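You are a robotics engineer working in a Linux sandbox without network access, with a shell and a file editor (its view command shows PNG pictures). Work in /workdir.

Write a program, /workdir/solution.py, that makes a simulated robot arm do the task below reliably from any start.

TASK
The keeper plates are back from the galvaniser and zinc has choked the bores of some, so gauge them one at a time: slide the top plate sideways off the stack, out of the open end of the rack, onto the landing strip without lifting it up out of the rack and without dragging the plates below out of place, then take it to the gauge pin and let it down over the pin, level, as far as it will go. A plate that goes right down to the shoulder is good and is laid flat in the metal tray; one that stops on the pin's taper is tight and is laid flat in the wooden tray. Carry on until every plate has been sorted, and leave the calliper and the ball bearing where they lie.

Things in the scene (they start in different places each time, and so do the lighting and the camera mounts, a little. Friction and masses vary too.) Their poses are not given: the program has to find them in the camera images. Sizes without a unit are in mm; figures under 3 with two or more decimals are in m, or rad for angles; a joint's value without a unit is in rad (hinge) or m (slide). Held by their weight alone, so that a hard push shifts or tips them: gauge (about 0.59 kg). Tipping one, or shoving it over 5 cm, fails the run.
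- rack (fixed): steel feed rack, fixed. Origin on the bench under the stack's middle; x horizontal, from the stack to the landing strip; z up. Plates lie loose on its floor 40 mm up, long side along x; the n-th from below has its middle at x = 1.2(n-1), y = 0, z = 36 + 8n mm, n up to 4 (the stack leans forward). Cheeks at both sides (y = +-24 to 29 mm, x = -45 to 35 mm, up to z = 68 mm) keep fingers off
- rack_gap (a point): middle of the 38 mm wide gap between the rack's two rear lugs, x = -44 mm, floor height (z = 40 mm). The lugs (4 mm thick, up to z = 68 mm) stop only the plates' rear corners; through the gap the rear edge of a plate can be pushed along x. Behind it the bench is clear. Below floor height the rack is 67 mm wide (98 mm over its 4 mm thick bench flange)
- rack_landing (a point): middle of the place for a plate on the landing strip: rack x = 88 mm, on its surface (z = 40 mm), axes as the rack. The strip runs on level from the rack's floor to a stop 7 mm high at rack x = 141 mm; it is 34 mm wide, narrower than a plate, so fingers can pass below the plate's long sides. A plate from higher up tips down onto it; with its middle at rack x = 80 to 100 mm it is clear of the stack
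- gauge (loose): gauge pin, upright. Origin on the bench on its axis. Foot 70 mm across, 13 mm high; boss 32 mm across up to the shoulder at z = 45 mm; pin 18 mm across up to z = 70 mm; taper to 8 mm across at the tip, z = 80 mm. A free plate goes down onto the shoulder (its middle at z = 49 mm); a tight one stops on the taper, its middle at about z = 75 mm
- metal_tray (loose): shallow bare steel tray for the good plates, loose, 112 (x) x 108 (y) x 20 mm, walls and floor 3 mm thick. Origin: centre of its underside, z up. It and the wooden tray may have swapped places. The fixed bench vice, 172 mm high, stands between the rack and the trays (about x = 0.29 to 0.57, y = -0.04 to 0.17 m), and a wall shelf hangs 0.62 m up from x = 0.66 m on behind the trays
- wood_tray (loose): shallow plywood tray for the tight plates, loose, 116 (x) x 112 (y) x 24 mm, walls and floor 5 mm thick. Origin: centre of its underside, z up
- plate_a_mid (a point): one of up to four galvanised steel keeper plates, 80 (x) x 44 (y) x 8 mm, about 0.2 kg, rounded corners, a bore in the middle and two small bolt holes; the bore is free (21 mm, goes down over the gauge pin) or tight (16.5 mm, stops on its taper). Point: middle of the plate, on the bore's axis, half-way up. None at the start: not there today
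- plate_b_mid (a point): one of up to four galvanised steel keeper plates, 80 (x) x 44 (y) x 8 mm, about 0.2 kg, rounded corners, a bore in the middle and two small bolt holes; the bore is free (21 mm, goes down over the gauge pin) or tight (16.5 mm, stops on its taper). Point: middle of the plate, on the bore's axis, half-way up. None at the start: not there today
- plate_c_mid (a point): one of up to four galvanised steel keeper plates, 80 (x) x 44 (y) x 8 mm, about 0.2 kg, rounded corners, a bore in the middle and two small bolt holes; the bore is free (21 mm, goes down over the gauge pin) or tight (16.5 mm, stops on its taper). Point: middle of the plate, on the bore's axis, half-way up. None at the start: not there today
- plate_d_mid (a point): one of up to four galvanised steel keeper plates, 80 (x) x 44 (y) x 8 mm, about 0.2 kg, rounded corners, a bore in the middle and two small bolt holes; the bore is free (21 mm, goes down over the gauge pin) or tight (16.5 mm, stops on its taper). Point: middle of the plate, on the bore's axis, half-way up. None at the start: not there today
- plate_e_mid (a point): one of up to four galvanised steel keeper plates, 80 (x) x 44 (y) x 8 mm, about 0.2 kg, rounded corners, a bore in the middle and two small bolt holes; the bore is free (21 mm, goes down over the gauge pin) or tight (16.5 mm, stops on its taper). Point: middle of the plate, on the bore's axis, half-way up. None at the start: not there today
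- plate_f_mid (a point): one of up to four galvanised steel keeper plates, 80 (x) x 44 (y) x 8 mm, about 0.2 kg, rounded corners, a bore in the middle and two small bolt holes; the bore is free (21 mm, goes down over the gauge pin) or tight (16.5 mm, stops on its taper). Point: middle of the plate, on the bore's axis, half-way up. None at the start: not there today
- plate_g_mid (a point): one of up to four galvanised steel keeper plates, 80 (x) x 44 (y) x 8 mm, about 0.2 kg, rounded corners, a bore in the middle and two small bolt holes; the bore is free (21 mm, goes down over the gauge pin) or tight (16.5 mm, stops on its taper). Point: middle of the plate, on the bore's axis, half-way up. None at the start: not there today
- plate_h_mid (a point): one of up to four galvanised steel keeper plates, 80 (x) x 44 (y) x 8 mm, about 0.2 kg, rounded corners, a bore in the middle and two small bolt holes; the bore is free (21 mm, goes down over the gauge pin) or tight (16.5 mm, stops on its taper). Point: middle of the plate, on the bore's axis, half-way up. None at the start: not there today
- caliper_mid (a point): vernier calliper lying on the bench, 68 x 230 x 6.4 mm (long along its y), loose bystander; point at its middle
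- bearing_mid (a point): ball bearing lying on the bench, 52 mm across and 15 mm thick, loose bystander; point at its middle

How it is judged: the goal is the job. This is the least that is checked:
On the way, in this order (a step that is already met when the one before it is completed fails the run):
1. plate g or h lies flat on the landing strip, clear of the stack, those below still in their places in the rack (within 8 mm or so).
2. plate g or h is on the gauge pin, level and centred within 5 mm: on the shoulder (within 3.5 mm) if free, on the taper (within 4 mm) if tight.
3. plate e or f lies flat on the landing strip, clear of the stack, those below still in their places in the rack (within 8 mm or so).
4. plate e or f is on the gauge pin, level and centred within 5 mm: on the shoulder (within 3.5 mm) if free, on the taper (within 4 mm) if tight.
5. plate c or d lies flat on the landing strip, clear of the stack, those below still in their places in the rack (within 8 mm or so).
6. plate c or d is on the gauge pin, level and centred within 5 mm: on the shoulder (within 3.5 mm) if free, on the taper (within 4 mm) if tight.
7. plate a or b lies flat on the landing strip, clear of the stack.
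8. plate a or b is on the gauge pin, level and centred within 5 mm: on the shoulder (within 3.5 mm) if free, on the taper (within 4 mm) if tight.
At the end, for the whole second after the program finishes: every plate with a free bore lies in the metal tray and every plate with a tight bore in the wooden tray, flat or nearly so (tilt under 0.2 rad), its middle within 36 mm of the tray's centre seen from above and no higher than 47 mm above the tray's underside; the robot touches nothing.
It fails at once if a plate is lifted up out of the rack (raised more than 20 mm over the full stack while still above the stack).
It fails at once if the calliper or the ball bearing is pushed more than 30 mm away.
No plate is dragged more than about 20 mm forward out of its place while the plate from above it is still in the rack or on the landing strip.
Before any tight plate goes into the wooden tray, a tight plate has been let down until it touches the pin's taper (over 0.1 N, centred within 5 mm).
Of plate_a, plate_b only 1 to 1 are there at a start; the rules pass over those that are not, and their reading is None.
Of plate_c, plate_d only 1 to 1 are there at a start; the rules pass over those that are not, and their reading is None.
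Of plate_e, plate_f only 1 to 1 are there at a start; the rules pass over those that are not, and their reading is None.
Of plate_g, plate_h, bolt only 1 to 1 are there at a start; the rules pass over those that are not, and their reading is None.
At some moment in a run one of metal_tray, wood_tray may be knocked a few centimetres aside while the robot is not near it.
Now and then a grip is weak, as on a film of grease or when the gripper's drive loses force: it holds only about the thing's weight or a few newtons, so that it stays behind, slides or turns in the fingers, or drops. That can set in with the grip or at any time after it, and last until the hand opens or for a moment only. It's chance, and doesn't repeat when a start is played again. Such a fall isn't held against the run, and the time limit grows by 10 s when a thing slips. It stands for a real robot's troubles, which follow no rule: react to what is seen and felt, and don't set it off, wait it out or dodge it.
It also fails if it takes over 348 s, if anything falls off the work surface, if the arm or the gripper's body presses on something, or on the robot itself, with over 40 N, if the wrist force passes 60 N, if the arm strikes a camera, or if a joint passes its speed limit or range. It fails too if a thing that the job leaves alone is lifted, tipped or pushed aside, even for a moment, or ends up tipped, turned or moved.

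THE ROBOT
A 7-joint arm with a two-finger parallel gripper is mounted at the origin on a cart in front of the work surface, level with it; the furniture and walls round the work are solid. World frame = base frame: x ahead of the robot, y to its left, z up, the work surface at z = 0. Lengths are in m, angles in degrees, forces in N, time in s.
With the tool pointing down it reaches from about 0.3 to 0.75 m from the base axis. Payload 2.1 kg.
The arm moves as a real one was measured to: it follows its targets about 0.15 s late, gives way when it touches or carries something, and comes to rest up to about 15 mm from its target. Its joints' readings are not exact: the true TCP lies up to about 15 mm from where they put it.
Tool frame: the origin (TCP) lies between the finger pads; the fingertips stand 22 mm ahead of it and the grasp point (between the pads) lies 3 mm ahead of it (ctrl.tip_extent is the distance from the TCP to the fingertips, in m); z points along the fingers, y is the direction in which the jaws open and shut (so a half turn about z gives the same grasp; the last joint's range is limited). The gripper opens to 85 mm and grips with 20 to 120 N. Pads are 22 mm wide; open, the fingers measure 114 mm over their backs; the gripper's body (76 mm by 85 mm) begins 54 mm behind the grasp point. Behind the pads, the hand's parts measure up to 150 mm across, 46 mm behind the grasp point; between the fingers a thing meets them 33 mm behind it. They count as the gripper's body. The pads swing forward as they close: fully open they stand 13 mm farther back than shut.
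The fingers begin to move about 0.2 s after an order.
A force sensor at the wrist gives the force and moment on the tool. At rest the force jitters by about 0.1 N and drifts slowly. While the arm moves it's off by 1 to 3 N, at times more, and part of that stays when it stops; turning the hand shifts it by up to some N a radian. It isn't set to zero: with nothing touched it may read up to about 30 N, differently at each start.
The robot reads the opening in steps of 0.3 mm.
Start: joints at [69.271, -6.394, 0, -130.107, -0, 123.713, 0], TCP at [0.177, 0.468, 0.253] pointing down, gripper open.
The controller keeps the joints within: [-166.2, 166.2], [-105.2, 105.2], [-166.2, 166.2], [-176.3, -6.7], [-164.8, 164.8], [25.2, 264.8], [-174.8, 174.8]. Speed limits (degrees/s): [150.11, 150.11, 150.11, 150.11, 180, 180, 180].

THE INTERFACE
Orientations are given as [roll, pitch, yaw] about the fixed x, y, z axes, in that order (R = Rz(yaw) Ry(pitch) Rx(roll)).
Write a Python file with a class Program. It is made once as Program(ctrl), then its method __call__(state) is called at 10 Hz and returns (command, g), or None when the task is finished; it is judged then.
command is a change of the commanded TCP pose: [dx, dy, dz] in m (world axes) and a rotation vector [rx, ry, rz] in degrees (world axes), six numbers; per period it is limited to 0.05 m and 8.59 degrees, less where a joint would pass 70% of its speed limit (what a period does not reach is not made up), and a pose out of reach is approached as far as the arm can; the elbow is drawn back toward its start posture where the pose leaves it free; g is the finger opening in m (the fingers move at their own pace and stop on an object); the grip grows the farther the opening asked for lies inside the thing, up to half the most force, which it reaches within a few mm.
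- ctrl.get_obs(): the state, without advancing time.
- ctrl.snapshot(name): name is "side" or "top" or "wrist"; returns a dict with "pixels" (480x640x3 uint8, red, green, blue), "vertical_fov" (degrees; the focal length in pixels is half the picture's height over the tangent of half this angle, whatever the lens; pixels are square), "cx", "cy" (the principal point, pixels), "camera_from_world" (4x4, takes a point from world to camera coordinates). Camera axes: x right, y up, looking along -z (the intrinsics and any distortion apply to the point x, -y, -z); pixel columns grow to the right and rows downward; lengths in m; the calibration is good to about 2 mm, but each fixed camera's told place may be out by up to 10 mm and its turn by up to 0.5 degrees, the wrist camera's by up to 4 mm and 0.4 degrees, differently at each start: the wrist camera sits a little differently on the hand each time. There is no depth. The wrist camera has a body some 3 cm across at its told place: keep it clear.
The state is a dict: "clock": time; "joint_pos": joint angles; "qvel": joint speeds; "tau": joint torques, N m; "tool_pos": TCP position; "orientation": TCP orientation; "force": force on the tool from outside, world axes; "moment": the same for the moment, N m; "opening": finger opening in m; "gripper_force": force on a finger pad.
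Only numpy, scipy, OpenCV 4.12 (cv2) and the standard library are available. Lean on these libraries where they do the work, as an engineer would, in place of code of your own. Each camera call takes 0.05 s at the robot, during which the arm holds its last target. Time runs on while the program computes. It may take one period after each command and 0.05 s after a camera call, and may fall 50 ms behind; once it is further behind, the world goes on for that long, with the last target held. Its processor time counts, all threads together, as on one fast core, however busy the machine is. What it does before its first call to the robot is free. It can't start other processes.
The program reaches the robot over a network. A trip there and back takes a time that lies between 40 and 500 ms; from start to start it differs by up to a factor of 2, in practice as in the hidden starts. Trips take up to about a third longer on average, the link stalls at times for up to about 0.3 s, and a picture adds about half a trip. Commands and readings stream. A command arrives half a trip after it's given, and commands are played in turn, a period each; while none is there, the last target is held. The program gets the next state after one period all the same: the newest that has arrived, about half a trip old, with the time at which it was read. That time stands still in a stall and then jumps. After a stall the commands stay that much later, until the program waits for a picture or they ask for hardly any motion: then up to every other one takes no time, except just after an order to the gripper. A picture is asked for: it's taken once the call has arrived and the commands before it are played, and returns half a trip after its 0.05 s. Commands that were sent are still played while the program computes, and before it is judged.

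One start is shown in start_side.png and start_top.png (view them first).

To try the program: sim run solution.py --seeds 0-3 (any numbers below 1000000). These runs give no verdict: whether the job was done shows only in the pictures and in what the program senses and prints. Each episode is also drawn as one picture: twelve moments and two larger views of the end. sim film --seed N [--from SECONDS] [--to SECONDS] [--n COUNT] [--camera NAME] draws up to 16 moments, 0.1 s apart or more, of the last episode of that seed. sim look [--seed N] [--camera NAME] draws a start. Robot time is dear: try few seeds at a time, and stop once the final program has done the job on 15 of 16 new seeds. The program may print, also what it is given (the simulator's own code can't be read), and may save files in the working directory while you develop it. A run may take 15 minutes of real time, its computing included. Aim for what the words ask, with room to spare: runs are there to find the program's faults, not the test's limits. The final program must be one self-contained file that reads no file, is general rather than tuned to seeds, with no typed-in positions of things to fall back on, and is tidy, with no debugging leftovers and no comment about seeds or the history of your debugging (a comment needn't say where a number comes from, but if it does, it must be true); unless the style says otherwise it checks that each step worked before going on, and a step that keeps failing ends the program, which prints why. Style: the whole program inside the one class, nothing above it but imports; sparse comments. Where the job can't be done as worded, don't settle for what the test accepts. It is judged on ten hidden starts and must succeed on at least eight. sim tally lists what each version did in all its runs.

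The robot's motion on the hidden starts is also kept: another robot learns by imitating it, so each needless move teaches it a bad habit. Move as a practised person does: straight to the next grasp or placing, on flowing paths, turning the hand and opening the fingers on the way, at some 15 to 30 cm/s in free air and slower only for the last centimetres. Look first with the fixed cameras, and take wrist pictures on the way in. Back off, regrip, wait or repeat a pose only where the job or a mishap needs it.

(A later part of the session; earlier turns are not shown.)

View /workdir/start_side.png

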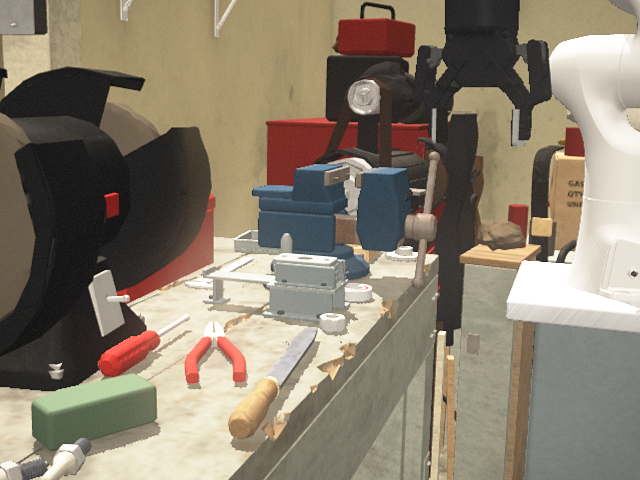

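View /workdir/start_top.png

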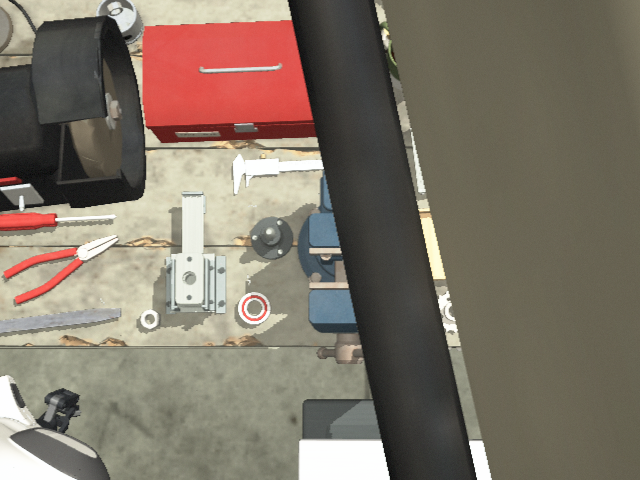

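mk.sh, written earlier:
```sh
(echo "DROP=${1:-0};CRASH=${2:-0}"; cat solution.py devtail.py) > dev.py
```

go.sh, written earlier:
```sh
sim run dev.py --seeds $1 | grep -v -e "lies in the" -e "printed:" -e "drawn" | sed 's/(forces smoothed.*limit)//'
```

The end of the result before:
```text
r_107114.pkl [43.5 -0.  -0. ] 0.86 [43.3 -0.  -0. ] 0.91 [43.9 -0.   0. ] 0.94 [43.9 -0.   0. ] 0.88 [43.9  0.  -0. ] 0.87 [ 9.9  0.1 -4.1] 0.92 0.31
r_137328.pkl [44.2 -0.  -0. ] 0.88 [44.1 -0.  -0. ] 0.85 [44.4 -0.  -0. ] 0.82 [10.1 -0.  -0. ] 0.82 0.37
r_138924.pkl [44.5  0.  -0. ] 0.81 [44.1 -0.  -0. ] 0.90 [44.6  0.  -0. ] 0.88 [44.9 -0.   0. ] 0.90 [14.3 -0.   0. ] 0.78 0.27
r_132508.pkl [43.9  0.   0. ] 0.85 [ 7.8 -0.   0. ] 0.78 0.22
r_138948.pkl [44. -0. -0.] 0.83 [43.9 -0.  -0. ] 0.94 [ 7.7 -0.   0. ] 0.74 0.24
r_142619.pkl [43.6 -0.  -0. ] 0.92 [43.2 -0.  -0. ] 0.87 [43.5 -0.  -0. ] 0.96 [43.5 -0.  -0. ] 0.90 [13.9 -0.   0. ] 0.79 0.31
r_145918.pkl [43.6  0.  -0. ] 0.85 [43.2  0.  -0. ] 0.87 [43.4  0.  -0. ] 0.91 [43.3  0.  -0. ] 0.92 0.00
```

```bash
cd /workdir; cat > ed.py <<'E'
s=open('/workdir/solution.py').read()
def sub(a,b,new):
    global s
    i=s.index(a); j=s.index(b,i) if b else len(s); s=s[:i]+new+s[j:]
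def rep(a,b):
    global s
    assert s.count(a)==1,a
    s=s.replace(a,b)
def save(): open('/workdir/solution.py','w').write(s)
E
python3 - <<'E'
from ed import *
sub("        level, tilted = (","    def find_loose_plate",'''        holes = self.locate(view, outline[:40], self.beside(guess, z=guess[2]), (.02, .02, .03, 1e-4, 1e-4, .1), (8, 4, 2))
        level = self.locate(view, outline, holes.x, (.0002, .0002, .0002, 1e-4, 1e-4, .01), (2,))
        tilted = self.locate(view, outline, holes.x, (.02, .02, .03, .2, .2, .1), (8, 5, 3, 2, 2))
        return tilted if tilted.hits.mean() > level.hits.mean() + .1 and np.hypot(*tilted.x[3:5]) > .12 else level

''')
save()
E
OMP_NUM_THREADS=1 python3 t_loose.py; sh mk.sh "[8.0,3.8,2.6,1.1]"; sh go.sh 3;  sh mk.sh "[7.0,6.1,5.2,1.9]"; sh go.sh 7-8
```

```text
r_107114.pkl [44. -0.  0.] 0.86 [43.7 -0.   0. ] 0.88 [43.6 -0.  -0. ] 0.94 [43.7 -0.   0. ] 0.90 [43.7  0.  -0. ] 0.87 [16.2 -0.  -0. ] 0.83 0.29
r_137328.pkl [44.8 -0.   0. ] 0.87 [44.6 -0.  -0. ] 0.85 [44.7 -0.   0. ] 0.79 [ 8.6 -0.   0. ] 0.76 0.34
r_138924.pkl [45.1  0.   0. ] 0.78 [45. -0.  0.] 0.83 [44.8 -0.   0. ] 0.88 [44.9 -0.   0. ] 0.90 [ 15.3 -11.4  -0.1] 0.85 0.26
r_132508.pkl [43.9  0.   0. ] 0.85 [7.5 0.  0. ] 0.78 0.21
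r_138948.pkl [44.5 -0.   0. ] 0.81 [44.6 -0.   0. ] 0.92 [ 7.5 -0.   0. ] 0.74 0.24
r_142619.pkl [43.6 -0.  -0. ] 0.92 [43.4 -0.  -0. ] 0.87 [43.4 -0.  -0. ] 0.96 [43.6 -0.  -0. ] 0.90 [13.9  0.   0. ] 0.79 0.31
r_145918.pkl [43.7  0.   0. ] 0.85 [43.6  0.   0. ] 0.88 [43.4  0.  -0. ] 0.90 [43.4  0.   0. ] 0.92 0.00
seed 3: ran (38.85 s, 2.51 s of it while the program computed)
  peaks : {'wrist_N': 30.98, 'joint_speed': 0.21}
      2.8 key 132508 n 4 [ 4.4 -3.9 34.1  0. ] [127, 160] ['metal', 'wood'] gauge [446.5 205.6]
    Trying again: the plate slipped out of the fingers
      9.8 push y -0.3..1.4 z -4.9..-4.6 land [84.9 -1.8] top dx 1.0
     11.1 found [473.1 267.    3.6  -0.    0.  -25.2]
    Trying again: the hand ran into something
     13.5   recover pic 5
     15.5 found [473.1 267.    3.3   0.    0.  -25.2]
    Trying again: the hand ran into something
     17.8   recover pic 6
     19.9 found [473.  267.    3.3  -0.    0.  -25.2]
    Trying again: the hand ran into something
     22.2   recover pic 7
     24.2 found [473.2 267.    2.9   0.    0.  -25.2]
    Trying again: the hand ran into something
     26.6   recover pic 8
     28.6 found [473.1 267.    3.2   0.    0.  -25.2]
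    Trying again: the fingers have no firm hold of the plate
     32.8   recover pic 9
     34.7 found [473.  266.9   3.2  -0.    0.  -25.2]
    Trying again: the hand ran into something
    Stopped: the same plate keeps going wrong
1 run
seed 7: ran (100.4 s, 2.7 s of it while the program computed)
  peaks : {'wrist_N': 54.1, 'joint_speed': 0.42}
      3.1 key 111896 n 4 [ 2.7 -3.4 23.9 -8.6] [120, 189] ['metal', 'wood'] gauge [468.1 214.4]
    Trying again: the plate slipped out of the fingers
     11.9 push y -0.1..1.2 z -5.1..-4.7 land [90.5 -1.7] top dx -0.0
     13.8 found [465.4 214.   49.6  -0.    0.  -66.1]
     26.6   recover pic 5 |T 48.3 (0.7 -0.4) 5N h[70, 65] |T 6.6 (3.6 -0.7) 19N h[91, 77] metal
    Trying again: the plate slipped out of the fingers
     40.9 push y -0.5..0.5 z -4.5..-4.4 land [82.8 -0.5] top dx 0.2 |T 74.2 (-0.7 0.7) 8N h[76, 66]
     45.1 found [460.1 -91.    6.5   0.    0.   -2.9]
     52.7   recover pic 10 |T 8.7 (1.2 -1.4) 5N h[73, 78] wood
    Trying again: the plate slipped out of the fingers
     68.0 push y -0.6..1.1 z -4.6..-4.4 land [82.4 -1.9] top dx 0.0 |T 49.0 (0.5 -0.1) 7N h[76, 63]
     71.6 found [571.6  -6.    3.9  -0.    0.    3.7]
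    Trying again: the fingers have no firm hold of the plate
     74.8   recover pic 15
     79.2 found [465.6 -74.3   6.4  -0.    0.   -5.2]
     79.2   recover pic 17 metal
    Trying again: the plate slipped out of the fingers
     95.7 push y -0.5..0.7 z -4.6..-4.4 land [91.5 -1.7] |T 74.2 (-0.7 0.7) 7N h[75, 64]
     97.6 found [598.5 -94.3  16.9   0.    0.    0.9]
     97.6   recover pic 22 wood
seed 8: ran (93.41 s, 3.54 s of it while the program computed)
  peaks : {'wrist_N': 31.09, 'joint_speed': 0.42}
      3.0 key 130681 n 3 [  2.7  -3.6  21.3 -10.7] [198, 146] ['metal', 'wood'] gauge [526.1 201.3]
    Trying again: the plate slipped out of the fingers
     15.0 push y 0.2..1.1 z -4.9..-4.6 land [84.1 -0.5] top dx 0.6 |T 48.3 (0.1 1.3) 4N h[77, 64]
     18.4 found [526.2 203.3  48.6  -0.    0.  -52.2]
     26.1   recover pic 5 |T 7.8 (2.6 -1.2) 5N h[70, 77] metal
    Trying again: the plate slipped out of the fingers
     41.0 push y -0.2..1.2 z -4.6..-4.4 land [83.  -1.6] top dx 0.5 |T 73.8 (-0.4 1.4) 7N h[80, 64]
     42.2 found [464.4 -89.7  27.9   0.    0.  176.2]
     42.2   recover pic 11 wood
    Trying again: the plate slipped out of the fingers
     58.5 push y -0.8..1.0 z -4.5..-4.4 land [91.1 -2.2] |T 73.5 (-0.3 1.2) 6N h[75, 65]
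     61.4 found [448.8 -47.8   3.6  -7.6  -6.1  -3.6]
    Trying again: the fingers have no firm hold of the plate
     65.6   recover pic 15
     69.3 found [469.5 -90.9   1.1 -12.8  -4.7  -5. ]
    Trying again: the fingers have no firm hold of the plate
     73.5   recover pic 17
     76.7 found [449.5 -47.1   5.4  -9.   -4.3  -2.5]
    Trying again: the fingers have no firm hold of the plate
     81.0   recover pic 19
     84.6 found [471.1 -90.9   3.8 -11.2  -2.7  -4. ]
    Trying again: the fingers have no firm hold of the plate
     88.8   recover pic 21
     90.7 found [471.2 -87.8   7.7  -0.   -0.  178. ]
     90.7   recover pic 23 wood
2 run
```

```bash
cd /workdir; python3 show.py 132508 4; mv m.png a.png; python3 show.py 111896 15 16 17; mv m.png b.png; python3 show.py 130681 11 15 23;  python3 -c "
import cv2,numpy as np
a=cv2.imread('a.png');b=cv2.imread('b.png');c=cv2.imread('m.png')
import pickle
f=lambda k,i:pickle.load(open('log/r_%d.pkl'%k,'rb'))[1][i]['shot']['pixels'][...,::-1]
cv2.imwrite('m.png',np.vstack([np.hstack([f(132508,4),f(111896,15),f(111896,17)]),np.hstack([f(130681,11),f(130681,15),f(130681,23)])]))"; python3 trk.py 111896 72.5 75 4 2
```

View /workdir/m.png

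```text
72.5 [571.9  -5.2  97. ] [ 1.5 -1.1 16.4 -0.  -0.2  0.2] [-3.7 -6.6 19.1] 55 54.9 8
72.7 [571.8  -5.3  83. ] [ 1.6 -0.8 29.6  0.2 -0.5  0.4] [-7.1 -6.5 33.4] 55 54.9 14
72.9 [571.8  -5.5  71.3] [ 1.8 -0.5 40.7  0.4 -0.7  0.6] [-9.6 -6.8 43.2] 32 54.9 18
73.1 [571.8  -5.5  69. ] [ 1.9 -0.4 42.8  0.4 -0.7  0.7] [-9.8 -7.  45.3] 32 54.9 19
73.3 [571.8  -5.5  69. ] [ 1.5  7.5 45.2  0.9 -1.   1.1] [-10.    2.5  45.9] 32 38.3 17
73.5 [571.8  -5.5  69. ] [ 1.4 10.7 45.7  1.  -1.   1.3] [-10.1   1.   47.2] 32 32.2 19
73.7 [571.8  -5.5  69. ] [ 1.4 10.7 45.7  1.  -1.   1.3] [-10.3   0.6  46.7] 32 32.2 19
73.9 [571.8  -5.5  69. ] [ 1.4 10.7 45.7  1.  -1.   1.3] [-10.3   0.7  46.8] 32 32.2 19
74.1 [571.8  -5.5  69. ] [ 1.4 10.7 45.7  1.  -1.   1.3] [-10.2   0.7  46.9] 32 32.2 19
74.3 [571.8  -5.5  69. ] [ 1.4 10.7 45.7  1.  -1.   1.3] [-10.3   0.7  46.8] 32 32.2 19
74.5 [571.8  -5.5  69. ] [ 1.4 10.7 45.7  1.  -1.   1.3] [-10.3   0.5  46.9] 32 32.2 19
74.7 [571.8  -5.5  69. ] [ 1.4 10.7 45.7  1.  -1.   1.3] [-10.2   0.4  46.9] 32 32.2 19
74.9 [571.8  -5.5  69. ] [ 1.4 10.7 45.7  1.  -1.   1.3] [-10.    0.4  46.9] 55 32.2 19
```

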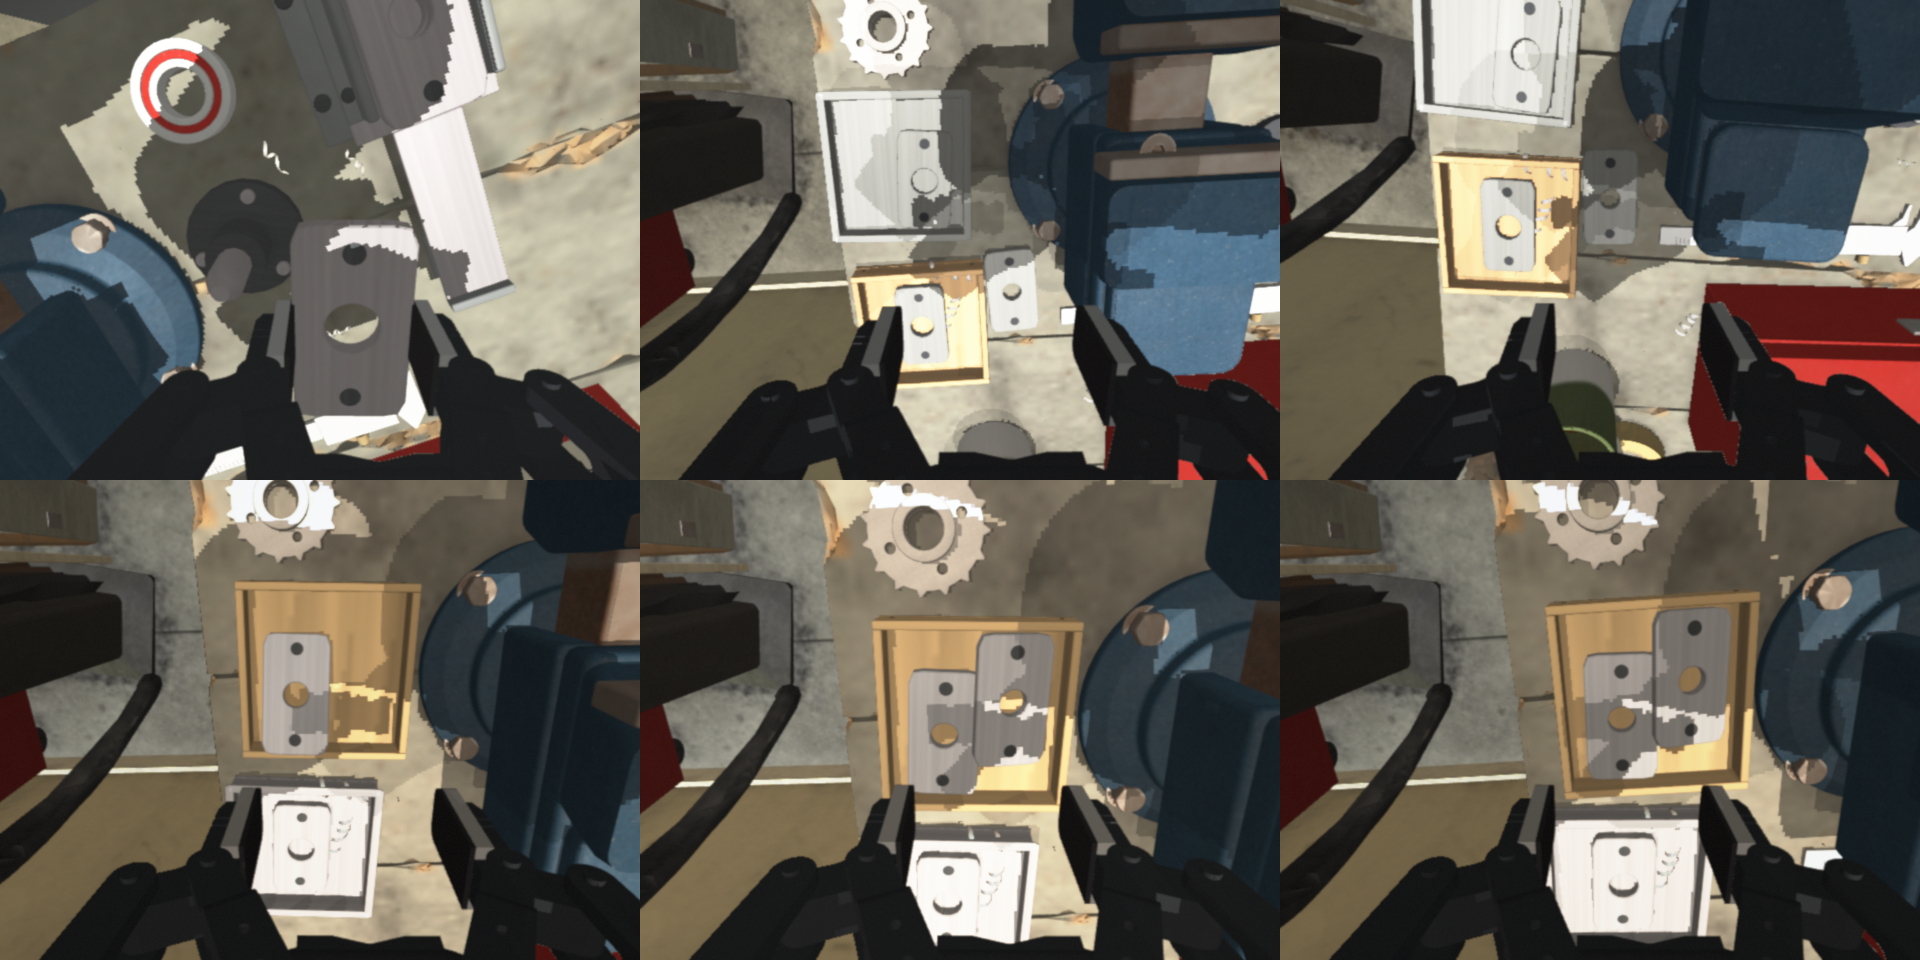

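```bash
cd /workdir; python3 - <<'E'
from t_off import *
g,P,view=load('log/r_111896.pkl')
for i in (8,9,11,13,15,16,17,21):
    if g is None: break
    v=view(i)
    if g.eye(v)[1]>.1: continue
    print(i,'%.1f'%P[i]['st']['clock'],[None if t is None else (t*S)[[0,1,5]] for t in g.find_trays(v,.4).values()])
# vice: plane-sweep height map from the wrist views of one run
import itertools
ims=[]
g,P,view=load('log/r_107114.pkl')
idx=[i for i in range(3,len(P)) if P[i]['name']=='wrist' and g.eye(view(i))[1]<.1][:3]+[3,4]
for i in idx[:1]+idx[2:]:
    v=view(i);im=P[i]['shot']['pixels'][...,::-1].copy();T=g.camera_from_world(v)
    def box(x0,x1,y0,y1,z):
        u=g.project(v,T,np.array([[x0,y0,z],[x1,y0,z],[x1,y1,z],[x0,y1,z]]));cv2.polylines(im,[u.astype(np.int32)],True,(0,0,255),1)
    box(.335,.515,.02,.14,.172);box(.515,.585,.04,.12,.14)
    a=np.linspace(0,6.3,40);cv2.polylines(im,[g.project(v,T,np.c_[.47+.088*np.cos(a),.078+.088*np.sin(a),0*a+.02]).astype(np.int32)],True,(0,255,0),1);ims.append(im)
cv2.imwrite('m.png',np.vstack([np.hstack(ims[:2]),np.hstack(ims[2:4])]))
E
```

View /workdir/m.png

```text
11 45.1 [array([468.5, -93.5,  -3.1]), array([599.5, -89.5,   0.5])]
15 70.0 [array([473.8, -94.8,  -2.5]), array([598.1, -85.5,   1. ])]
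16 71.6 [None, array([599.4, -87.1,   0.7])]
17 77.3 [array([478.9, -96.8,  -2.5]), array([598.8, -87.2,   0.8])]
21 93.7 [None, array([599. , -87.1,   0.8])]
```

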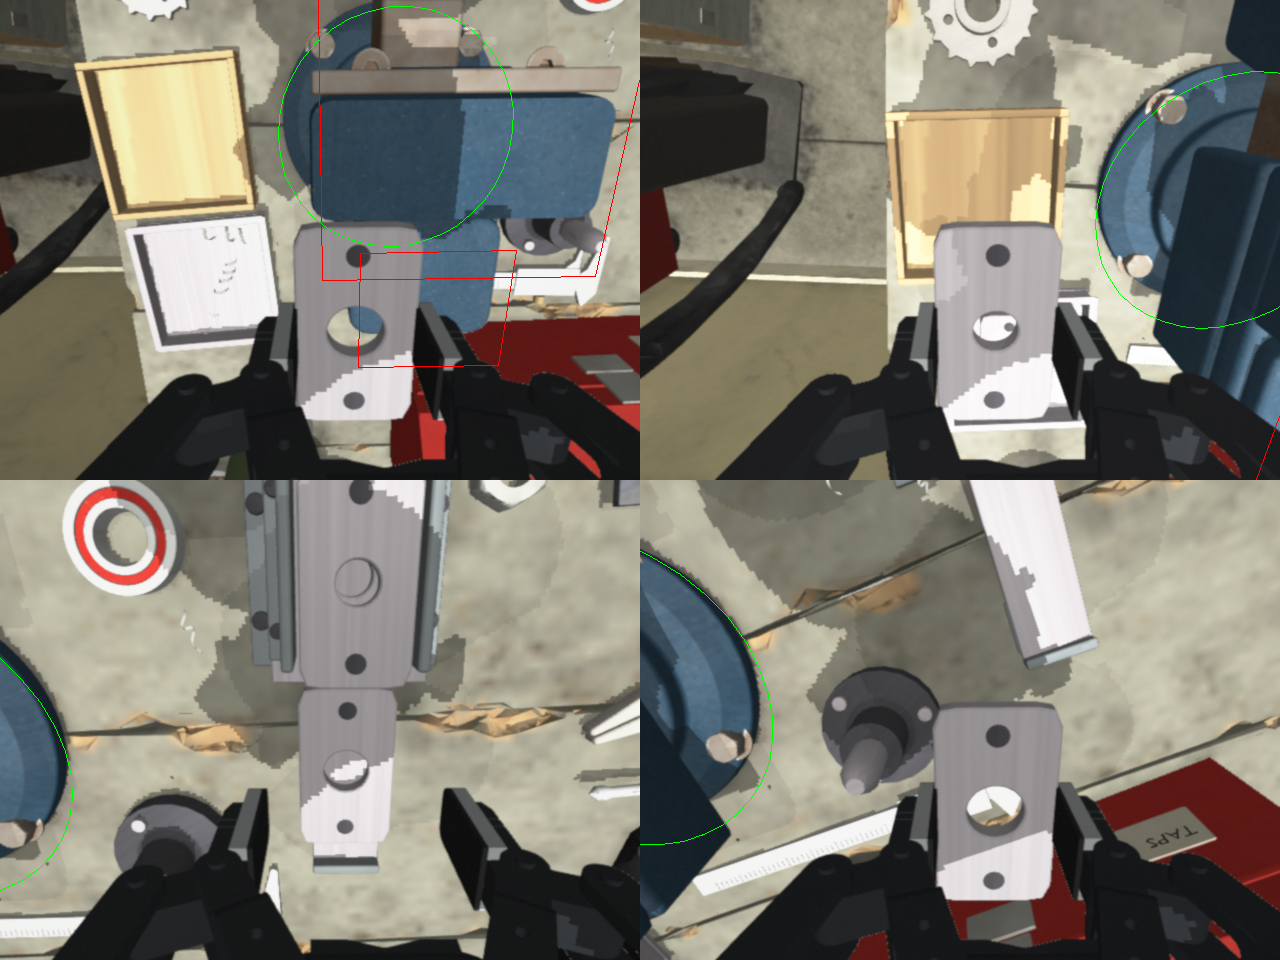

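```bash
cd /workdir; cat > t_g.py <<'E'
from t_off import *
for f in sorted(glob.glob('log/r_*')+glob.glob('old/r_*')):
    g,P,view=load(f);o=[];loc=g.locate;H=[]
    def l2(*a,**k):
        r=loc(*a,**k);H.append(r.hits.mean());return r
    g.locate=l2
    for i in range(3,len(P)-3):
        if P[i]['name']!='wrist' or len(P[i+1]['fits'])<2 or not .06<P[i]['st']['opening']<.07 or not .04<P[i+1]['st']['opening']<.045 or P[i+1]['st']['tool_pos'][1]<.15 or len(P[i]['fits'])>2: continue
        ref=P[i+1]['fits'][-1][2];v=view(i);e=g.find_gauge(v,ref+[.007,-.006,0,0,0,0],.025);h=H[-1]
        pl=P[i]['fits'][0][2];T=g.camera_from_world(v)@g.matrix(pl)
        b=[int(g.match(v,T,g.ring(0,0,4,r,0,n=40),2)[0].sum()) for r in (8.25,10.5)]
        v=view(i+1);g.held=P[i+1]['fits'][0][2]
        o.append('%s %.2f %s %s |'%(None if e is None else (e-ref)[:2]*1e3,h,b,'T' if g.bore_looks_tight(v) else 'F'))
    if o: print(f[6:12],(ref-g.rack())[:2]*1e3,*o)
E
OMP_NUM_THREADS=1 python3 t_g.py
```

```text
107114 [ 154.8 -112.6] [0.5 0.8] 0.37 [5, 37] F | None 0.35 [37, 3] T | None 0.35 [10, 39] F | [0.4 0.7] 0.38 [34, 4] T |
111896 [  79.4 -119.1] [ 0.6 -0.4] 0.66 [6, 32] F | [ 0.7 -0.6] 0.66 [35, 3] T | [ 0.7 -0.5] 0.67 [12, 36] F | [ 0.7 -0.5] 0.71 [28, 4] T |
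130681 [ 149.7 -130.1] [1.7 0.2] 0.52 [11, 40] F | [1.7 0.1] 0.50 [40, 5] T | [1.5 0.1] 0.50 [40, 7] T |
137328 [  47.2 -126.4] [ 0.6 -0.6] 0.70 [15, 40] F | [ 0.6 -0.9] 0.68 [16, 40] F | [ 0.6 -0.8] 0.68 [39, 5] T |
138924 [ 100.4 -121.2] [ 0.7 -0.3] 0.70 [14, 40] F | [ 0.6 -0.5] 0.72 [40, 1] T | [ 0.6 -0.4] 0.72 [40, 0] T | [ 0.6 -0.4] 0.71 [11, 40] F |
132508 [  76.7 -114.2] [-0.1 -0.6] 0.71 [9, 30] F |
138948 [  84.7 -131. ] [1.2 0.7] 0.64 [39, 3] T | [1.1 0.8] 0.65 [13, 39] F |
142619 [ 133.3 -104.8] [-0.2  0.9] 0.41 [12, 33] F | [-0.3  0.9] 0.39 [30, 0] T | [-0.4  1. ] 0.40 [11, 30] F | [-0.3  1. ] 0.41 [29, 1] T |
145918 [ 124.1 -109.7] [0.2 0.5] 0.53 [12, 37] F | [0.2 0.4] 0.57 [39, 9] T | [0.2 0.4] 0.57 [35, 6] T | [0.2 0.3] 0.52 [39, 16] T |
```

```bash
cd /workdir; python3 - <<'E'
from ed import *
sub("    def find_loose_plate","    def check_hold",'''    def find_loose_plate(self, view):
        """A plate that is neither in the stack nor sorted, from pairs of dark spots that could be its bolt holes."""
        pixels, camera, eye = self.dark_spots(view), self.camera_from_world(view), self.eye(view)
        rays = np.c_[(pixels - view.centre) / view.focal * [1, -1], -np.ones(len(pixels))] @ camera[:3, :3]
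        rays /= -rays[:, 2:]
        holes, fits, plates = self.plate_outline()[:40], [], []
        for a, b in combinations(rays, 2):
            depth = .06 / np.linalg.norm(a - b)
            guess = np.r_[eye + depth * (a + b) / 2 - [0, 0, .004], 0, 0, np.arctan2(*(a - b)[1::-1])]
            if -.08 < guess[2] < .2 and self.match(view, camera @ self.matrix(guess), holes, 2.5)[0].mean() > .6:
                fits.append(self.fit_loose(view, guess))
        for fit in sorted(fits, key=lambda fit: -fit.hits.mean()):
            in_stack = self.stacked and self.apart(fit.x, self.rack()) < .025
            if (fit.hits.mean() > .6 and self.holes_seen(fit).min() > .45 and fit.x[2] > -.006 and not in_stack
                    and all(self.apart(fit.x, other) > .012 for other in plates)):
                plates.append(fit.x)
        for known in self.laid["metal"] + self.laid["wood"]:
            alike = [plate for plate in plates if self.apart(plate, known) < .045 and plate[2] < known[2] + .004]
            same = min(alike, key=lambda plate: self.apart(plate, known), default=None)
            plates = [plate for plate in plates if plate is not same]
        return plates[0] if plates else None

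''')
rep('''    @staticmethod
    def information''','''    @staticmethod
    def apart(a, b):
        return np.linalg.norm((a - b)[:2])

    @staticmethod
    def information''')
rep('''    def kinematics(self, q):''','''    def within(self, frame, points):
        return (points - frame[:3]) @ self.matrix(frame)[:3, :3]

    def kinematics(self, q):''')
sub("    def bore_looks_tight","    # ---- the job",'''    def bore_looks_tight(self, view, plate):
        T = self.camera_from_world(view) @ self.matrix(plate)
        tight, free = (self.match(view, T, self.ring(0, 0, 4, radius, 0, n=40), 2)[0].sum() for radius in (8.25, 10.5))
        return free < 1.5 * tight + 10

''')
rep('''            plate = yield from self.slide_off()
            yield from self.sort(plate)
''','''            plate, view = yield from self.slide_off()
            yield from self.sort(plate, view)
''')
rep("returns its pose on the landing strip.","returns its pose on the strip and the picture.")
rep('''        for _ in range(3):
            *legs, (behind''','''        # The picture afterwards is to show the gauge too.
        ahead = np.clip(self.within(rack, self.gauge[:3])[0] - .03, .084, .115)
        for _ in range(3):
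            *legs, (behind''')
rep("(self.beside(rack, .084, z=.105), .1, self.WIDE))","(self.beside(rack, ahead, z=.108), .11, self.WIDE))")
rep("return self.beside(landed.x, z=self.STRIP)","return self.beside(landed.x, z=self.STRIP), view")
rep("if self.holes_seen(top).min() > .6 and np.linalg.norm((top.x - place)[:2]) > .012:","if self.holes_seen(top)[1] > .7 and abs(top.x[2] - place[2]) < .003 and self.apart(top.x, place) > .012:")
sub("    def sort(self","    def carrying",'''    def sort(self, plate, view):
        self.verdict, self.last_seen = None, plate
        tight, gauge = self.bore_looks_tight(view, plate), self.find_gauge(view, self.gauge, .025)
        for attempt in range(7):
            try:
                if attempt:
                    plate, gauge = (yield from self.recover()), None
                    if self.lies_in_its_tray(plate):
                        break
                    yield from self.pick_again(plate)
                else:
                    yield from self.pick(plate, self.BRISK)
                if self.verdict is None:
                    yield from self.gauge_plate(gauge, tight)
                plate = yield from self.lay()
                break
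            except self.Mishap as why:
                print(f"Trying again: {why}")
        else:
            raise RuntimeError("the same plate keeps going wrong")
        self.laid[self.verdict] = [p for p in self.laid[self.verdict] if self.apart(p, plate) > .022] + [plate]

''')
sub("    def pick(self","        # Turned this far",'''    def grasp(self, plate, along):
        """Hand pose for the plate's long sides, with the fingertips flush with its underside."""
        underside = plate[2] - .004 - along * np.sin(plate[4]) - .022 * abs(np.sin(plate[3]))
        return self.beside(plate, along, z=max(underside, .0005) + self.tip(.044))

    def pick(self, plate, speed, along=0.0):
        grasp, self.last_seen = self.grasp(plate, along), plate
        yield from self.move((self.beside(grasp, z=grasp[2] + .015), speed), (grasp, min(speed, self.SLOW)), blend=.4)
        self.opening = self.GRIP
        if not (yield from self.wait(self.firm, 2)):
            raise self.Mishap("the fingers have no firm hold of the plate")
        self.held = np.r_[self.within(self.measured(), plate[:3]) * [1, 0, 1], 0, plate[4], 0]

    def gauge_plate(self, gauge, tight):
        """Let the plate down over the pin; where it stops decides its tray."""
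        here = self.planned()
        legs = [(self.beside(here, .004, z=here[2] + .008), self.SLOW), (self.beside(here, .006, z=.114), .2)]
        if gauge is None:
            yield from self.move(*self.route(self.beside(self.beside(self.gauge, turn=-.4), 0, .055, .12)))
            view, legs = self.look("wrist"), []
            if not self.check_hold(view):
                raise self.Mishap("the plate has shifted in the fingers")
            gauge = self.find_gauge(view, self.gauge, .04)
            if gauge is None:
                raise self.Mishap("the gauge is not seen")
        self.gauge = gauge

''')
rep('''        legs = [(self.carrying(place, .102), self.BRISK), (self.carrying(place, .086), self.SLOW)]
        for level in (self.TAPER, self.SHOULDER) if self.bore_looks_tight(view) else (self.SHOULDER,):''','''        legs += [(self.carrying(place, .102), .2), (self.carrying(place, .086), self.SLOW)]
        for level in (self.TAPER, self.SHOULDER) if tight else (self.SHOULDER,):''')
rep("(self.carrying(place, level + .006), .04),\n","(self.carrying(place, level + .006), .04),\n")
sub("    def lay(self",None,'''    def spot_in_tray(self, view, kind):
        """The tray's middle or, as nearly as the fingers fit in, the top of the plates that lie there."""
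        tray, known = self.trays[kind], self.laid[kind]
        if not known:
            spot = np.r_[tray[0], min(tray[1], self.VICE_Y[0] - .032), self.TRAYS[kind][3] / 1e3 - .004]
        else:
            top = max(range(len(known)), key=lambda i: known[i][2])
            fit = self.find_plate(view, known[top], .035, range(-12, 13, 6))
            if self.holes_seen(fit).max() > .6 and fit.hits.mean() > .35:
                known[top] = self.beside(fit.x, z=known[top][2])
            spot = known[top][:3]
        return self.beside(tray, *np.clip(self.within(tray, spot)[:2], -.01, .01), spot[2] + .008)

    def lay(self):
        """Lay the plate in its tray; returns its pose."""
        kind = self.verdict
        for _ in range(3):
            if self.trays[kind] is None:
                yield from self.move(*self.route(self.beside(self.side(True), 0, .13, self.OVER_VICE)))
                self.trays = self.find_trays(self.look("wrist"), .4)
            if self.trays[kind] is None:
                continue
            yield from self.move(*self.route(self.beside(self.trays[kind], .015, z=.165)))
            view = self.look("wrist")
            kept = self.check_hold(view)
            self.trays[kind] = self.find_tray(view, kind, self.trays[kind], .07, .4)
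            if self.trays[kind] is None:
                continue
            spot = self.spot_in_tray(view, kind)
            # With a plate that has slid up the pads, the fingertips touch down first.
            recess = max(0, self.held[2] + self.tip(.044) - .004)
            rest = spot[2] + recess
            stopped = yield from self.let_down((self.carrying(spot, .11), .2), (self.carrying(spot, rest + .032), .2),
                                               (self.carrying(spot, rest + .009), .08),
                                               (self.carrying(spot, rest - self.PRESS), self.GENTLE))
            self.last_seen = self.held_plate()
            if self.last_seen[2] < rest + .01:
                sure = kept and stopped and self.holding() and abs(self.last_seen[2] - spot[2]) < .004
                yield from self.release(self.NARROW)
                if not sure:
                    raise self.Mishap("the plate may not lie as it should")
                return spot
        raise RuntimeError(f"the plate cannot be laid in the {kind} tray")

    def lies_in_its_tray(self, plate):
        tray = self.trays.get(self.verdict)
        if tray is None:
            return False
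        heap = max([p[2] for p in self.laid[self.verdict]], default=self.TRAYS[self.verdict][3] / 1e3 - .004)
        return self.apart(plate, tray) < .034 and np.hypot(*plate[3:5]) < .19 and plate[2] < heap + .012

    # ---- mishaps

    def recover(self):
        """Put a badly held plate back on the strip, or look for a fallen one; returns where it lies."""
        if self.held is not None and self.holding():
            place = self.beside(self.rack(), .092)
            yield from self.move(*self.route(self.carrying(place, .11)))
            yield from self.let_down((self.carrying(place, .085), .1), (self.carrying(place, self.STRIP - self.PRESS), .035))
            self.last_seen = place
        yield from self.release(max(self.opening, self.NARROW))

        here, fell = self.planned(), self.beside(self.last_seen, turn=-self.last_seen[5])
        by_vice = self.VICE_Y[0] - .01 < fell[1] < self.VICE_Y[1] + .02
        beyond = fell[1] < np.mean(self.VICE_Y)
        for vantage in (self.beside(np.r_[fell[:5], here[5]], z=self.OVER_VICE if by_vice else max(here[2], .125)),
                        self.beside(fell, .04, z=.23), self.beside(self.side(beyond), .05, z=.23),
                        self.beside(self.side(not beyond), .05, z=.23)):
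            yield from self.move(*self.route(vantage))
            view = self.look("wrist")
            plate = self.find_loose_plate(view)
            if plate is not None:
                break
        else:
            raise RuntimeError("the fallen plate is nowhere to be seen")
        for kind, tray in self.trays.items():
            if tray is not None and self.apart(plate, tray) < .1:
                seen = self.find_tray(view, kind, tray, .06, .5)
                self.trays[kind] = tray if seen is None else seen
        return plate

    def relief(self, points):
        """Height of the fixtures under each point."""
        x, y, _ = self.within(self.rack(), points).T
        from_pin = np.linalg.norm(points[:, :2] - self.gauge[:2], axis=1)
        heights = [.072 * (abs(x) < .048) * (abs(y) < .03), .04 * (abs(x) < .048) * (abs(y) < .037),
                   .04 * (abs(x - .095) < .052) * (abs(y) < .018),
                   .013 * (from_pin < .035), .045 * (from_pin < .017), .08 * (from_pin < .012)]
        heights += [top * (points[:, :2] > low).all(1) * (points[:, :2] < high).all(1) for low, high, top in self.VICE]
        for kind, tray in self.trays.items():
            if tray is not None:
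                reach = (abs(self.within(tray, points)[:, :2]) - [.002, 0]).max(1)
                heights.append(self.TRAYS[kind][2] / 1e3 * (abs(reach - .054) < .004))
        return np.max(heights, 0)

    def overlap(self, grasp):
        """How deep the fingers, knuckles, body or camera would reach into a fixture."""
        across = [(.027, 0), (.034, 0), (.041, 0), (.055, .048), (.069, .06)]
        parts = [(x, s * y, z) for x in (-.012, 0, .012) for s in (1, -1) for y, z in across]
        parts += [(.044 * np.cos(a), .044 * np.sin(a), .068) for a in np.arange(12) * np.pi / 6]
        parts += [(x, y, .122) for x in (-.1, -.068) for y in (-.028, .004)]
        points = np.array(parts) @ self.matrix(grasp)[:3, :3].T + grasp[:3] - [0, 0, self.tip(.044)]
        return max(0, (self.relief(points) - points[:, 2]).max())

    def pick_again(self, plate):
        """Pick a plate up from wherever it lies, where there is room for the hand."""
        def turned(plate, yaw):
            plate = plate if np.cos(plate[5] - yaw) > 0 else self.pose(self.matrix(plate) @ np.diag([-1, -1, 1, 1]))
            return np.r_[plate[:5], yaw + (plate[5] - yaw + np.pi) % (2 * np.pi) - np.pi]

        def cost(option):
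            return self.overlap(self.grasp(*option)) + .1 * abs(option[1]) + .001 * abs(option[0][5])

        bearing = np.arctan2(plate[1], plate[0])
        plate, along = min([(turned(plate, bearing + turn), along) for turn in (-1.2, 1.2)
                            for along in (0, -.013, .013, -.026, .026)], key=cost)
        grasp = self.grasp(plate, along)
        if self.overlap(grasp) > .012:
            raise RuntimeError("the fallen plate lies where the hand cannot get at it")
        above = self.beside(grasp, z=max(grasp[2] + .045, .125))
        if np.linalg.norm((above - self.planned()) * [1, 1, .5, 0, 0, .05]) > .025:
            yield from self.move(*self.route(above))
            fit = self.fit_loose(self.look("wrist"), plate)
            if self.holes_seen(fit).min() > .45 and fit.hits.mean() > .6:
                plate = fit.x
        else:
            yield from self.move((self.beside(grasp, z=above[2] - .02), self.BRISK))
        on_strip = self.apart(plate, self.beside(self.rack(), .09)) < .015 and plate[2] > .04
        yield from self.pick(plate, self.BRISK if on_strip else .045, along)
        if along or abs(plate[4]) > .1:
            raise self.Mishap("the plate needs a better hold")
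''')
rep("    VICE_Y, OVER_VICE = (-.04, .17), .218\n","""    VICE_Y, OVER_VICE = (-.04, .17), .218
    # The fixed vice's jaws, anvil and foot as keep-out boxes: low corner, high corner, height.
    VICE = [((.33, .017), (.497, .137), .172), ((.497, .035), (.572, .115), .14), ((.405, -.008), (.535, .154), .035)]
""")
rep("GRIP, NARROW, WIDE = .032, .055, .064","GRIP, NARROW, WIDE = .032, .053, .062")
rep('> 20 else 0','> 16 else 0')
save()
s=open('devtail.py').read()
s=s.replace("%f(r)+","%f(r[0])+").replace("def sort(s,p):","def sort(s,*p):").replace("super().sort(p)","super().sort(*p)")
s=s.replace("    def recover(s):","""    def check_hold(s,v):
        h=s.held;r=super().check_hold(v);s.note+=' dh%s'%((s.held-h)[[0,2]]*1e3);return r
    def spot_in_tray(s,v,k):
        r=super().spot_in_tray(v,k);s.note+=' spot%s'%(s.within(s.trays[k],r[:3])[:2]*1e3);return r
    def recover(s):""")
open('devtail.py','w').write(s)
E
mv log/r_* old/; sh mk.sh; sh go.sh 10-15
```

```text
seed 10: ran (80.57 s, 1.97 s of it while the program computed)
  peaks : {'wrist_N': 11.32, 'joint_speed': 0.44}
      3.0 key 124813 n 3 [ 4.2 -3.5 18.3 -0.2] [172, 121] ['metal', 'wood'] gauge [492.1 200. ]
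    Trying again: the plate has shifted in the fingers
     13.5 push y 0.1..0.9 z -5.2..-4.7 land [83.4 -2. ] top dx 0.3 |F 74.2 (-1.3 0.6) 3N h[85, 60] dh[-0.4 -0.1]
     19.1 found [495.  307.8  44.2   0.    0.  174. ]
     27.5   recover pic 5 |T 43.8 (1.8 0.1) 10N h[80] dh[ 1.1 -0.3] spot[0. 0.] |T 8.9 (0.8 -0.3) 5N h[75, 71] wood
    Trying again: the plate has shifted in the fingers
     40.9 push y -0.8..1.0 z -4.6..-4.5 land [83.1 -2.5] top dx 0.8 |F 47.7 (0.9 1.2) 1N h[55, 57] dh[-0.   1.2]
     46.5 found [495.3 307.5  44.5   0.   -0.  173.8]
     54.9   recover pic 9 |T 43.8 (2.1 -0.2) 4N h[79] dh[ 0.4 -0.7] spot[0. 0.] |T 6.9 (2.2 -0.6) 4N h[73, 60] metal
    Trying again: the plate slipped out of the fingers
     64.3 push y -0.5..1.1 z -4.6..-4.4 land [92.  -3.5]
     65.8 found [494.4 305.8  44.4  -0.    0.  174.2]
     77.7   recover pic 12 dh[ 1.  -0.1] |T 74.0 (-0.9 0.9) 7N h[75, 57] dh[ 0.2 -0.5] spot[ 0. -2.] |T 16.5 (1.4 -0.5) 4N h[78, 55] wood
seed 11: ran (70.96 s, 1.16 s of it while the program computed)
  peaks : {'wrist_N': 9.52, 'joint_speed': 0.44}
      2.9 key 127133 n 4 [ 2.9 -3.2 22.7 -5.9] [90, 161] ['metal', 'wood'] gauge [452. 216.]
     16.9 push y -0.6..1.0 z -5.3..-4.7 land [92.8 -1.8] top dx 0.2 |T 73.4 (-1.0 0.6) 7N h[73, 70] dh[0.8 0.6] spot[0. 0.] |T 10.5 (1.1 -0.8) 8N h[77, 76] wood
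     33.6 push y -0.4..1.0 z -4.6..-4.5 land [85.  -0.5] top dx 0.3 |T 73.6 (-1.1 0.5) 6N h[80, 70] dh[1.1 0.2] spot[-4.1 -9.2] |T 17.5 (1.0 -0.3) 6N h[73, 37] wood
     50.5 push y -1.0..1.2 z -4.7..-4.4 land [82.8 -1.5] top dx 0.2 |T 73.7 (-0.9 0.6) 6N h[82, 69] dh[1.1 0.3] spot[ -3.8 -10. ] |T 25.4 (1.2 -0.2) 11N h[73, 50] wood
     68.1 push y -1.0..0.7 z -4.6..-4.4 land [92.3 -1.9] |T 48.3 (0.0 0.4) 6N h[94, 68] dh[1.  0.5] spot[0. 0.] |T 7.9 (2.6 -0.9) 20N h[79, 79] metal
seed 12: ran (77.6 s, 1.68 s of it while the program computed)
  peaks : {'wrist_N': 10.24, 'joint_speed': 0.46}
      3.0 key 116409 n 4 [ 2.1 -2.7 31.9 -6.5] [134, 188] ['metal'] gauge [471.9 200.6]
    Trying again: the plate has shifted in the fingers
      9.6 push y -0.0..1.3 z -5.1..-4.6 land [84.3 -1.4] top dx 0.4 |F 47.9 (1.2 1.4) 10N h[80, 63] dh[0.7 0.2]
     14.3 found [466.9 324.1  44.5   0.   -0.  174.1]
     22.6   recover pic 5 |T 44.0 (1.5 0.9) 18N h[79] dh[1.7 0.1] spot[ 0.1 -1.4] |T 7.5 (3.7 -0.2) 5N h[72, 71] metal
     39.7 push y -0.7..0.7 z -4.5..-4.3 land [84.6 -1.5] top dx 0.8 |T 48.4 (0.6 0.1) 7N h[83, 63] dh[0.5 1.1] spot[ 1.5 -1.2] |T 16.2 (1.7 -0.8) 7N h[66, 30] metal
     57.5 push y -0.5..0.7 z -4.5..-4.3 land [83.9 -1.4] top dx 0.6 |T 73.7 (-0.1 1.6) 7N h[61, 62] dh[1.  0.8] spot[0. 0.] |T 10.6 (1.0 -0.8) 11N h[79, 73] wood
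     74.8 push y -0.4..1.1 z -4.6..-4.4 land [92.9 -2.1] |T 48.3 (0.6 0.3) 12N h[93, 65] dh[0.8 1.2] spot[ 1.2 -1.4] |T 24.6 (1.8 -0.8) 6N h[74, 30] metal
seed 13: ran (98.8 s, 2.16 s of it while the program computed)
  peaks : {'wrist_N': 12.65, 'joint_speed': 0.48}
      3.0 key 150945 n 4 [ 5.8 -3.7 26.   6.2] [133, 174] [] gauge [447.2 218.2]
     19.6 push y 0.0..1.2 z -5.1..-4.7 land [85.8 -1.2] top dx 0.5 |T 48.3 (0.3 -0.0) 8N h[69, 69] dh[0.4 0.5] spot[0. 0.] |T 7.0 (1.9 -1.0) 11N h[70, 76] metal
    Trying again: the plate has shifted in the fingers
     33.0 push y -0.7..0.3 z -4.5..-4.5 land [83.2 -2.1] top dx -0.0 |F 49.2 (0.8 0.4) 5N h[64, 70] dh[ 0.1 -0.5]
     38.8 found [492.6 325.8  43.7  -0.    0.   -4.7]
     47.5   recover pic 8 |T 43.6 (1.9 0.1) 4N h[77] dh[0.8 0.9] spot[ 2.1 -3.5] |T 15.1 (2.2 -0.8) 6N h[69, 39] metal
     67.9 push y -0.6..0.8 z -4.6..-4.5 land [82.4 -2.7] top dx -0.1 |T 48.6 (0.2 -0.1) 6N h[74, 72] dh[0.6 0.3] dh[-0.   0.1] spot[ -0.3 -10. ] |T 23.0 (2.3 -1.2) 4N h[55, 33] metal
    Trying again: the plate has shifted in the fingers
     81.1 push y -0.6..0.4 z -4.6..-4.5 land [91.3 -2.7] |F 49.5 (1.0 0.3) 1N h[89, 71] dh[-0.2 -0.9]
     86.9 found [492.7 325.8  43.7  -0.   -0.   -4.7]
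     95.6   recover pic 16 |T 43.5 (2.0 0.1) 3N h[77] dh[0.1 0.6] spot[-0.3 -9.8] |T 31.1 (2.0 -1.1) 4N h[57, 30] metal
seed 14: ran (76.76 s, 1.55 s of it while the program computed)
  peaks : {'wrist_N': 12.82, 'joint_speed': 0.45}
      2.8 key 149060 n 4 [ 3.6 -3.3 32.4 -1.6] [128, 182] ['metal', 'wood'] gauge [503.9 209.8]
     17.8 push y 0.1..1.1 z -5.0..-4.6 land [85.4 -1.6] top dx 0.9 |T 48.3 (0.5 0.7) 5N h[71, 67] dh[1.5 0.4] spot[0. 0.] |T 7.1 (2.8 -1.4) 10N h[75, 79] metal
    Trying again: the plate slipped out of the fingers
     26.9 push y 0.2..0.6 z -4.4..-4.3 land [83.6 -1.5] top dx 0.3
     28.3 found [ 480.5  326.3   44.5   -0.    -0.  -177.1]
     40.8   recover pic 6 dh[ 0.8 -0.9] |T 48.5 (0.4 -0.1) 5N h[86, 69] dh[0.2 0.1] spot[ 1.4 -0.2] |T 14.3 (2.0 -1.0) 6N h[78, 52] metal
     57.4 push y -0.2..0.8 z -4.7..-4.4 land [83.8 -1.6] top dx 0.9 |T 74.2 (-0.2 1.4) 7N h[89, 69] dh[ 1.  -0.2] spot[  0.3 -10. ] |T 8.9 (0.9 -1.0) 9N h[76, 81] wood
     74.0 push y -0.4..0.9 z -4.6..-4.4 land [91.9 -3.3] |T 73.7 (-0.1 1.5) 6N h[91, 71] dh[ 1.6 -0.3] spot[  0.3 -10. ] |T 16.7 (1.0 -0.7) 6N h[74, 50] wood
seed 15: ran (60.64 s, 1.46 s of it while the program computed)
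  peaks : {'wrist_N': 11.49, 'joint_speed': 0.48}
      2.9 key 142512 n 3 [  2.2  -3.4  27.3 -11. ] [173, 117] ['metal'] gauge [496.6 196.8]
     18.5 push y -0.0..1.1 z -5.1..-4.6 land [83.9 -0.6] top dx -0.3 |T 73.3 (-0.6 1.7) 6N h[64, 60] dh[1.4 0.4] spot[0. 0.] |T 9.9 (0.9 -0.7) 9N h[76, 80] wood
     35.8 push y -1.1..1.0 z -4.6..-4.5 land [82.8 -0.5] top dx 0.3 |T 48.3 (0.4 0.7) 5N h[61, 60] dh[0.6 0.3] spot[0. 0.] |T 7.3 (2.6 -1.0) 31N h[73, 76] metal
    Trying again: the plate has shifted in the fingers
     45.0 push y -0.5..0.6 z -4.6..-4.5 land [92.6 -1.6] |F 47.5 (2.1 0.1) 11N h[92, 60] dh[ 1.4 -0.3]
     49.7 found [481.7 315.4  45.2   0.   -0.  172. ]
     57.9   recover pic 10 |T 43.1 (1.7 0.5) 7N h[76] dh[ 0.5 -1.7] spot[-1.2 -0. ] |T 14.8 (2.7 -0.7) 5N h[77, 33] metal
6 run
```

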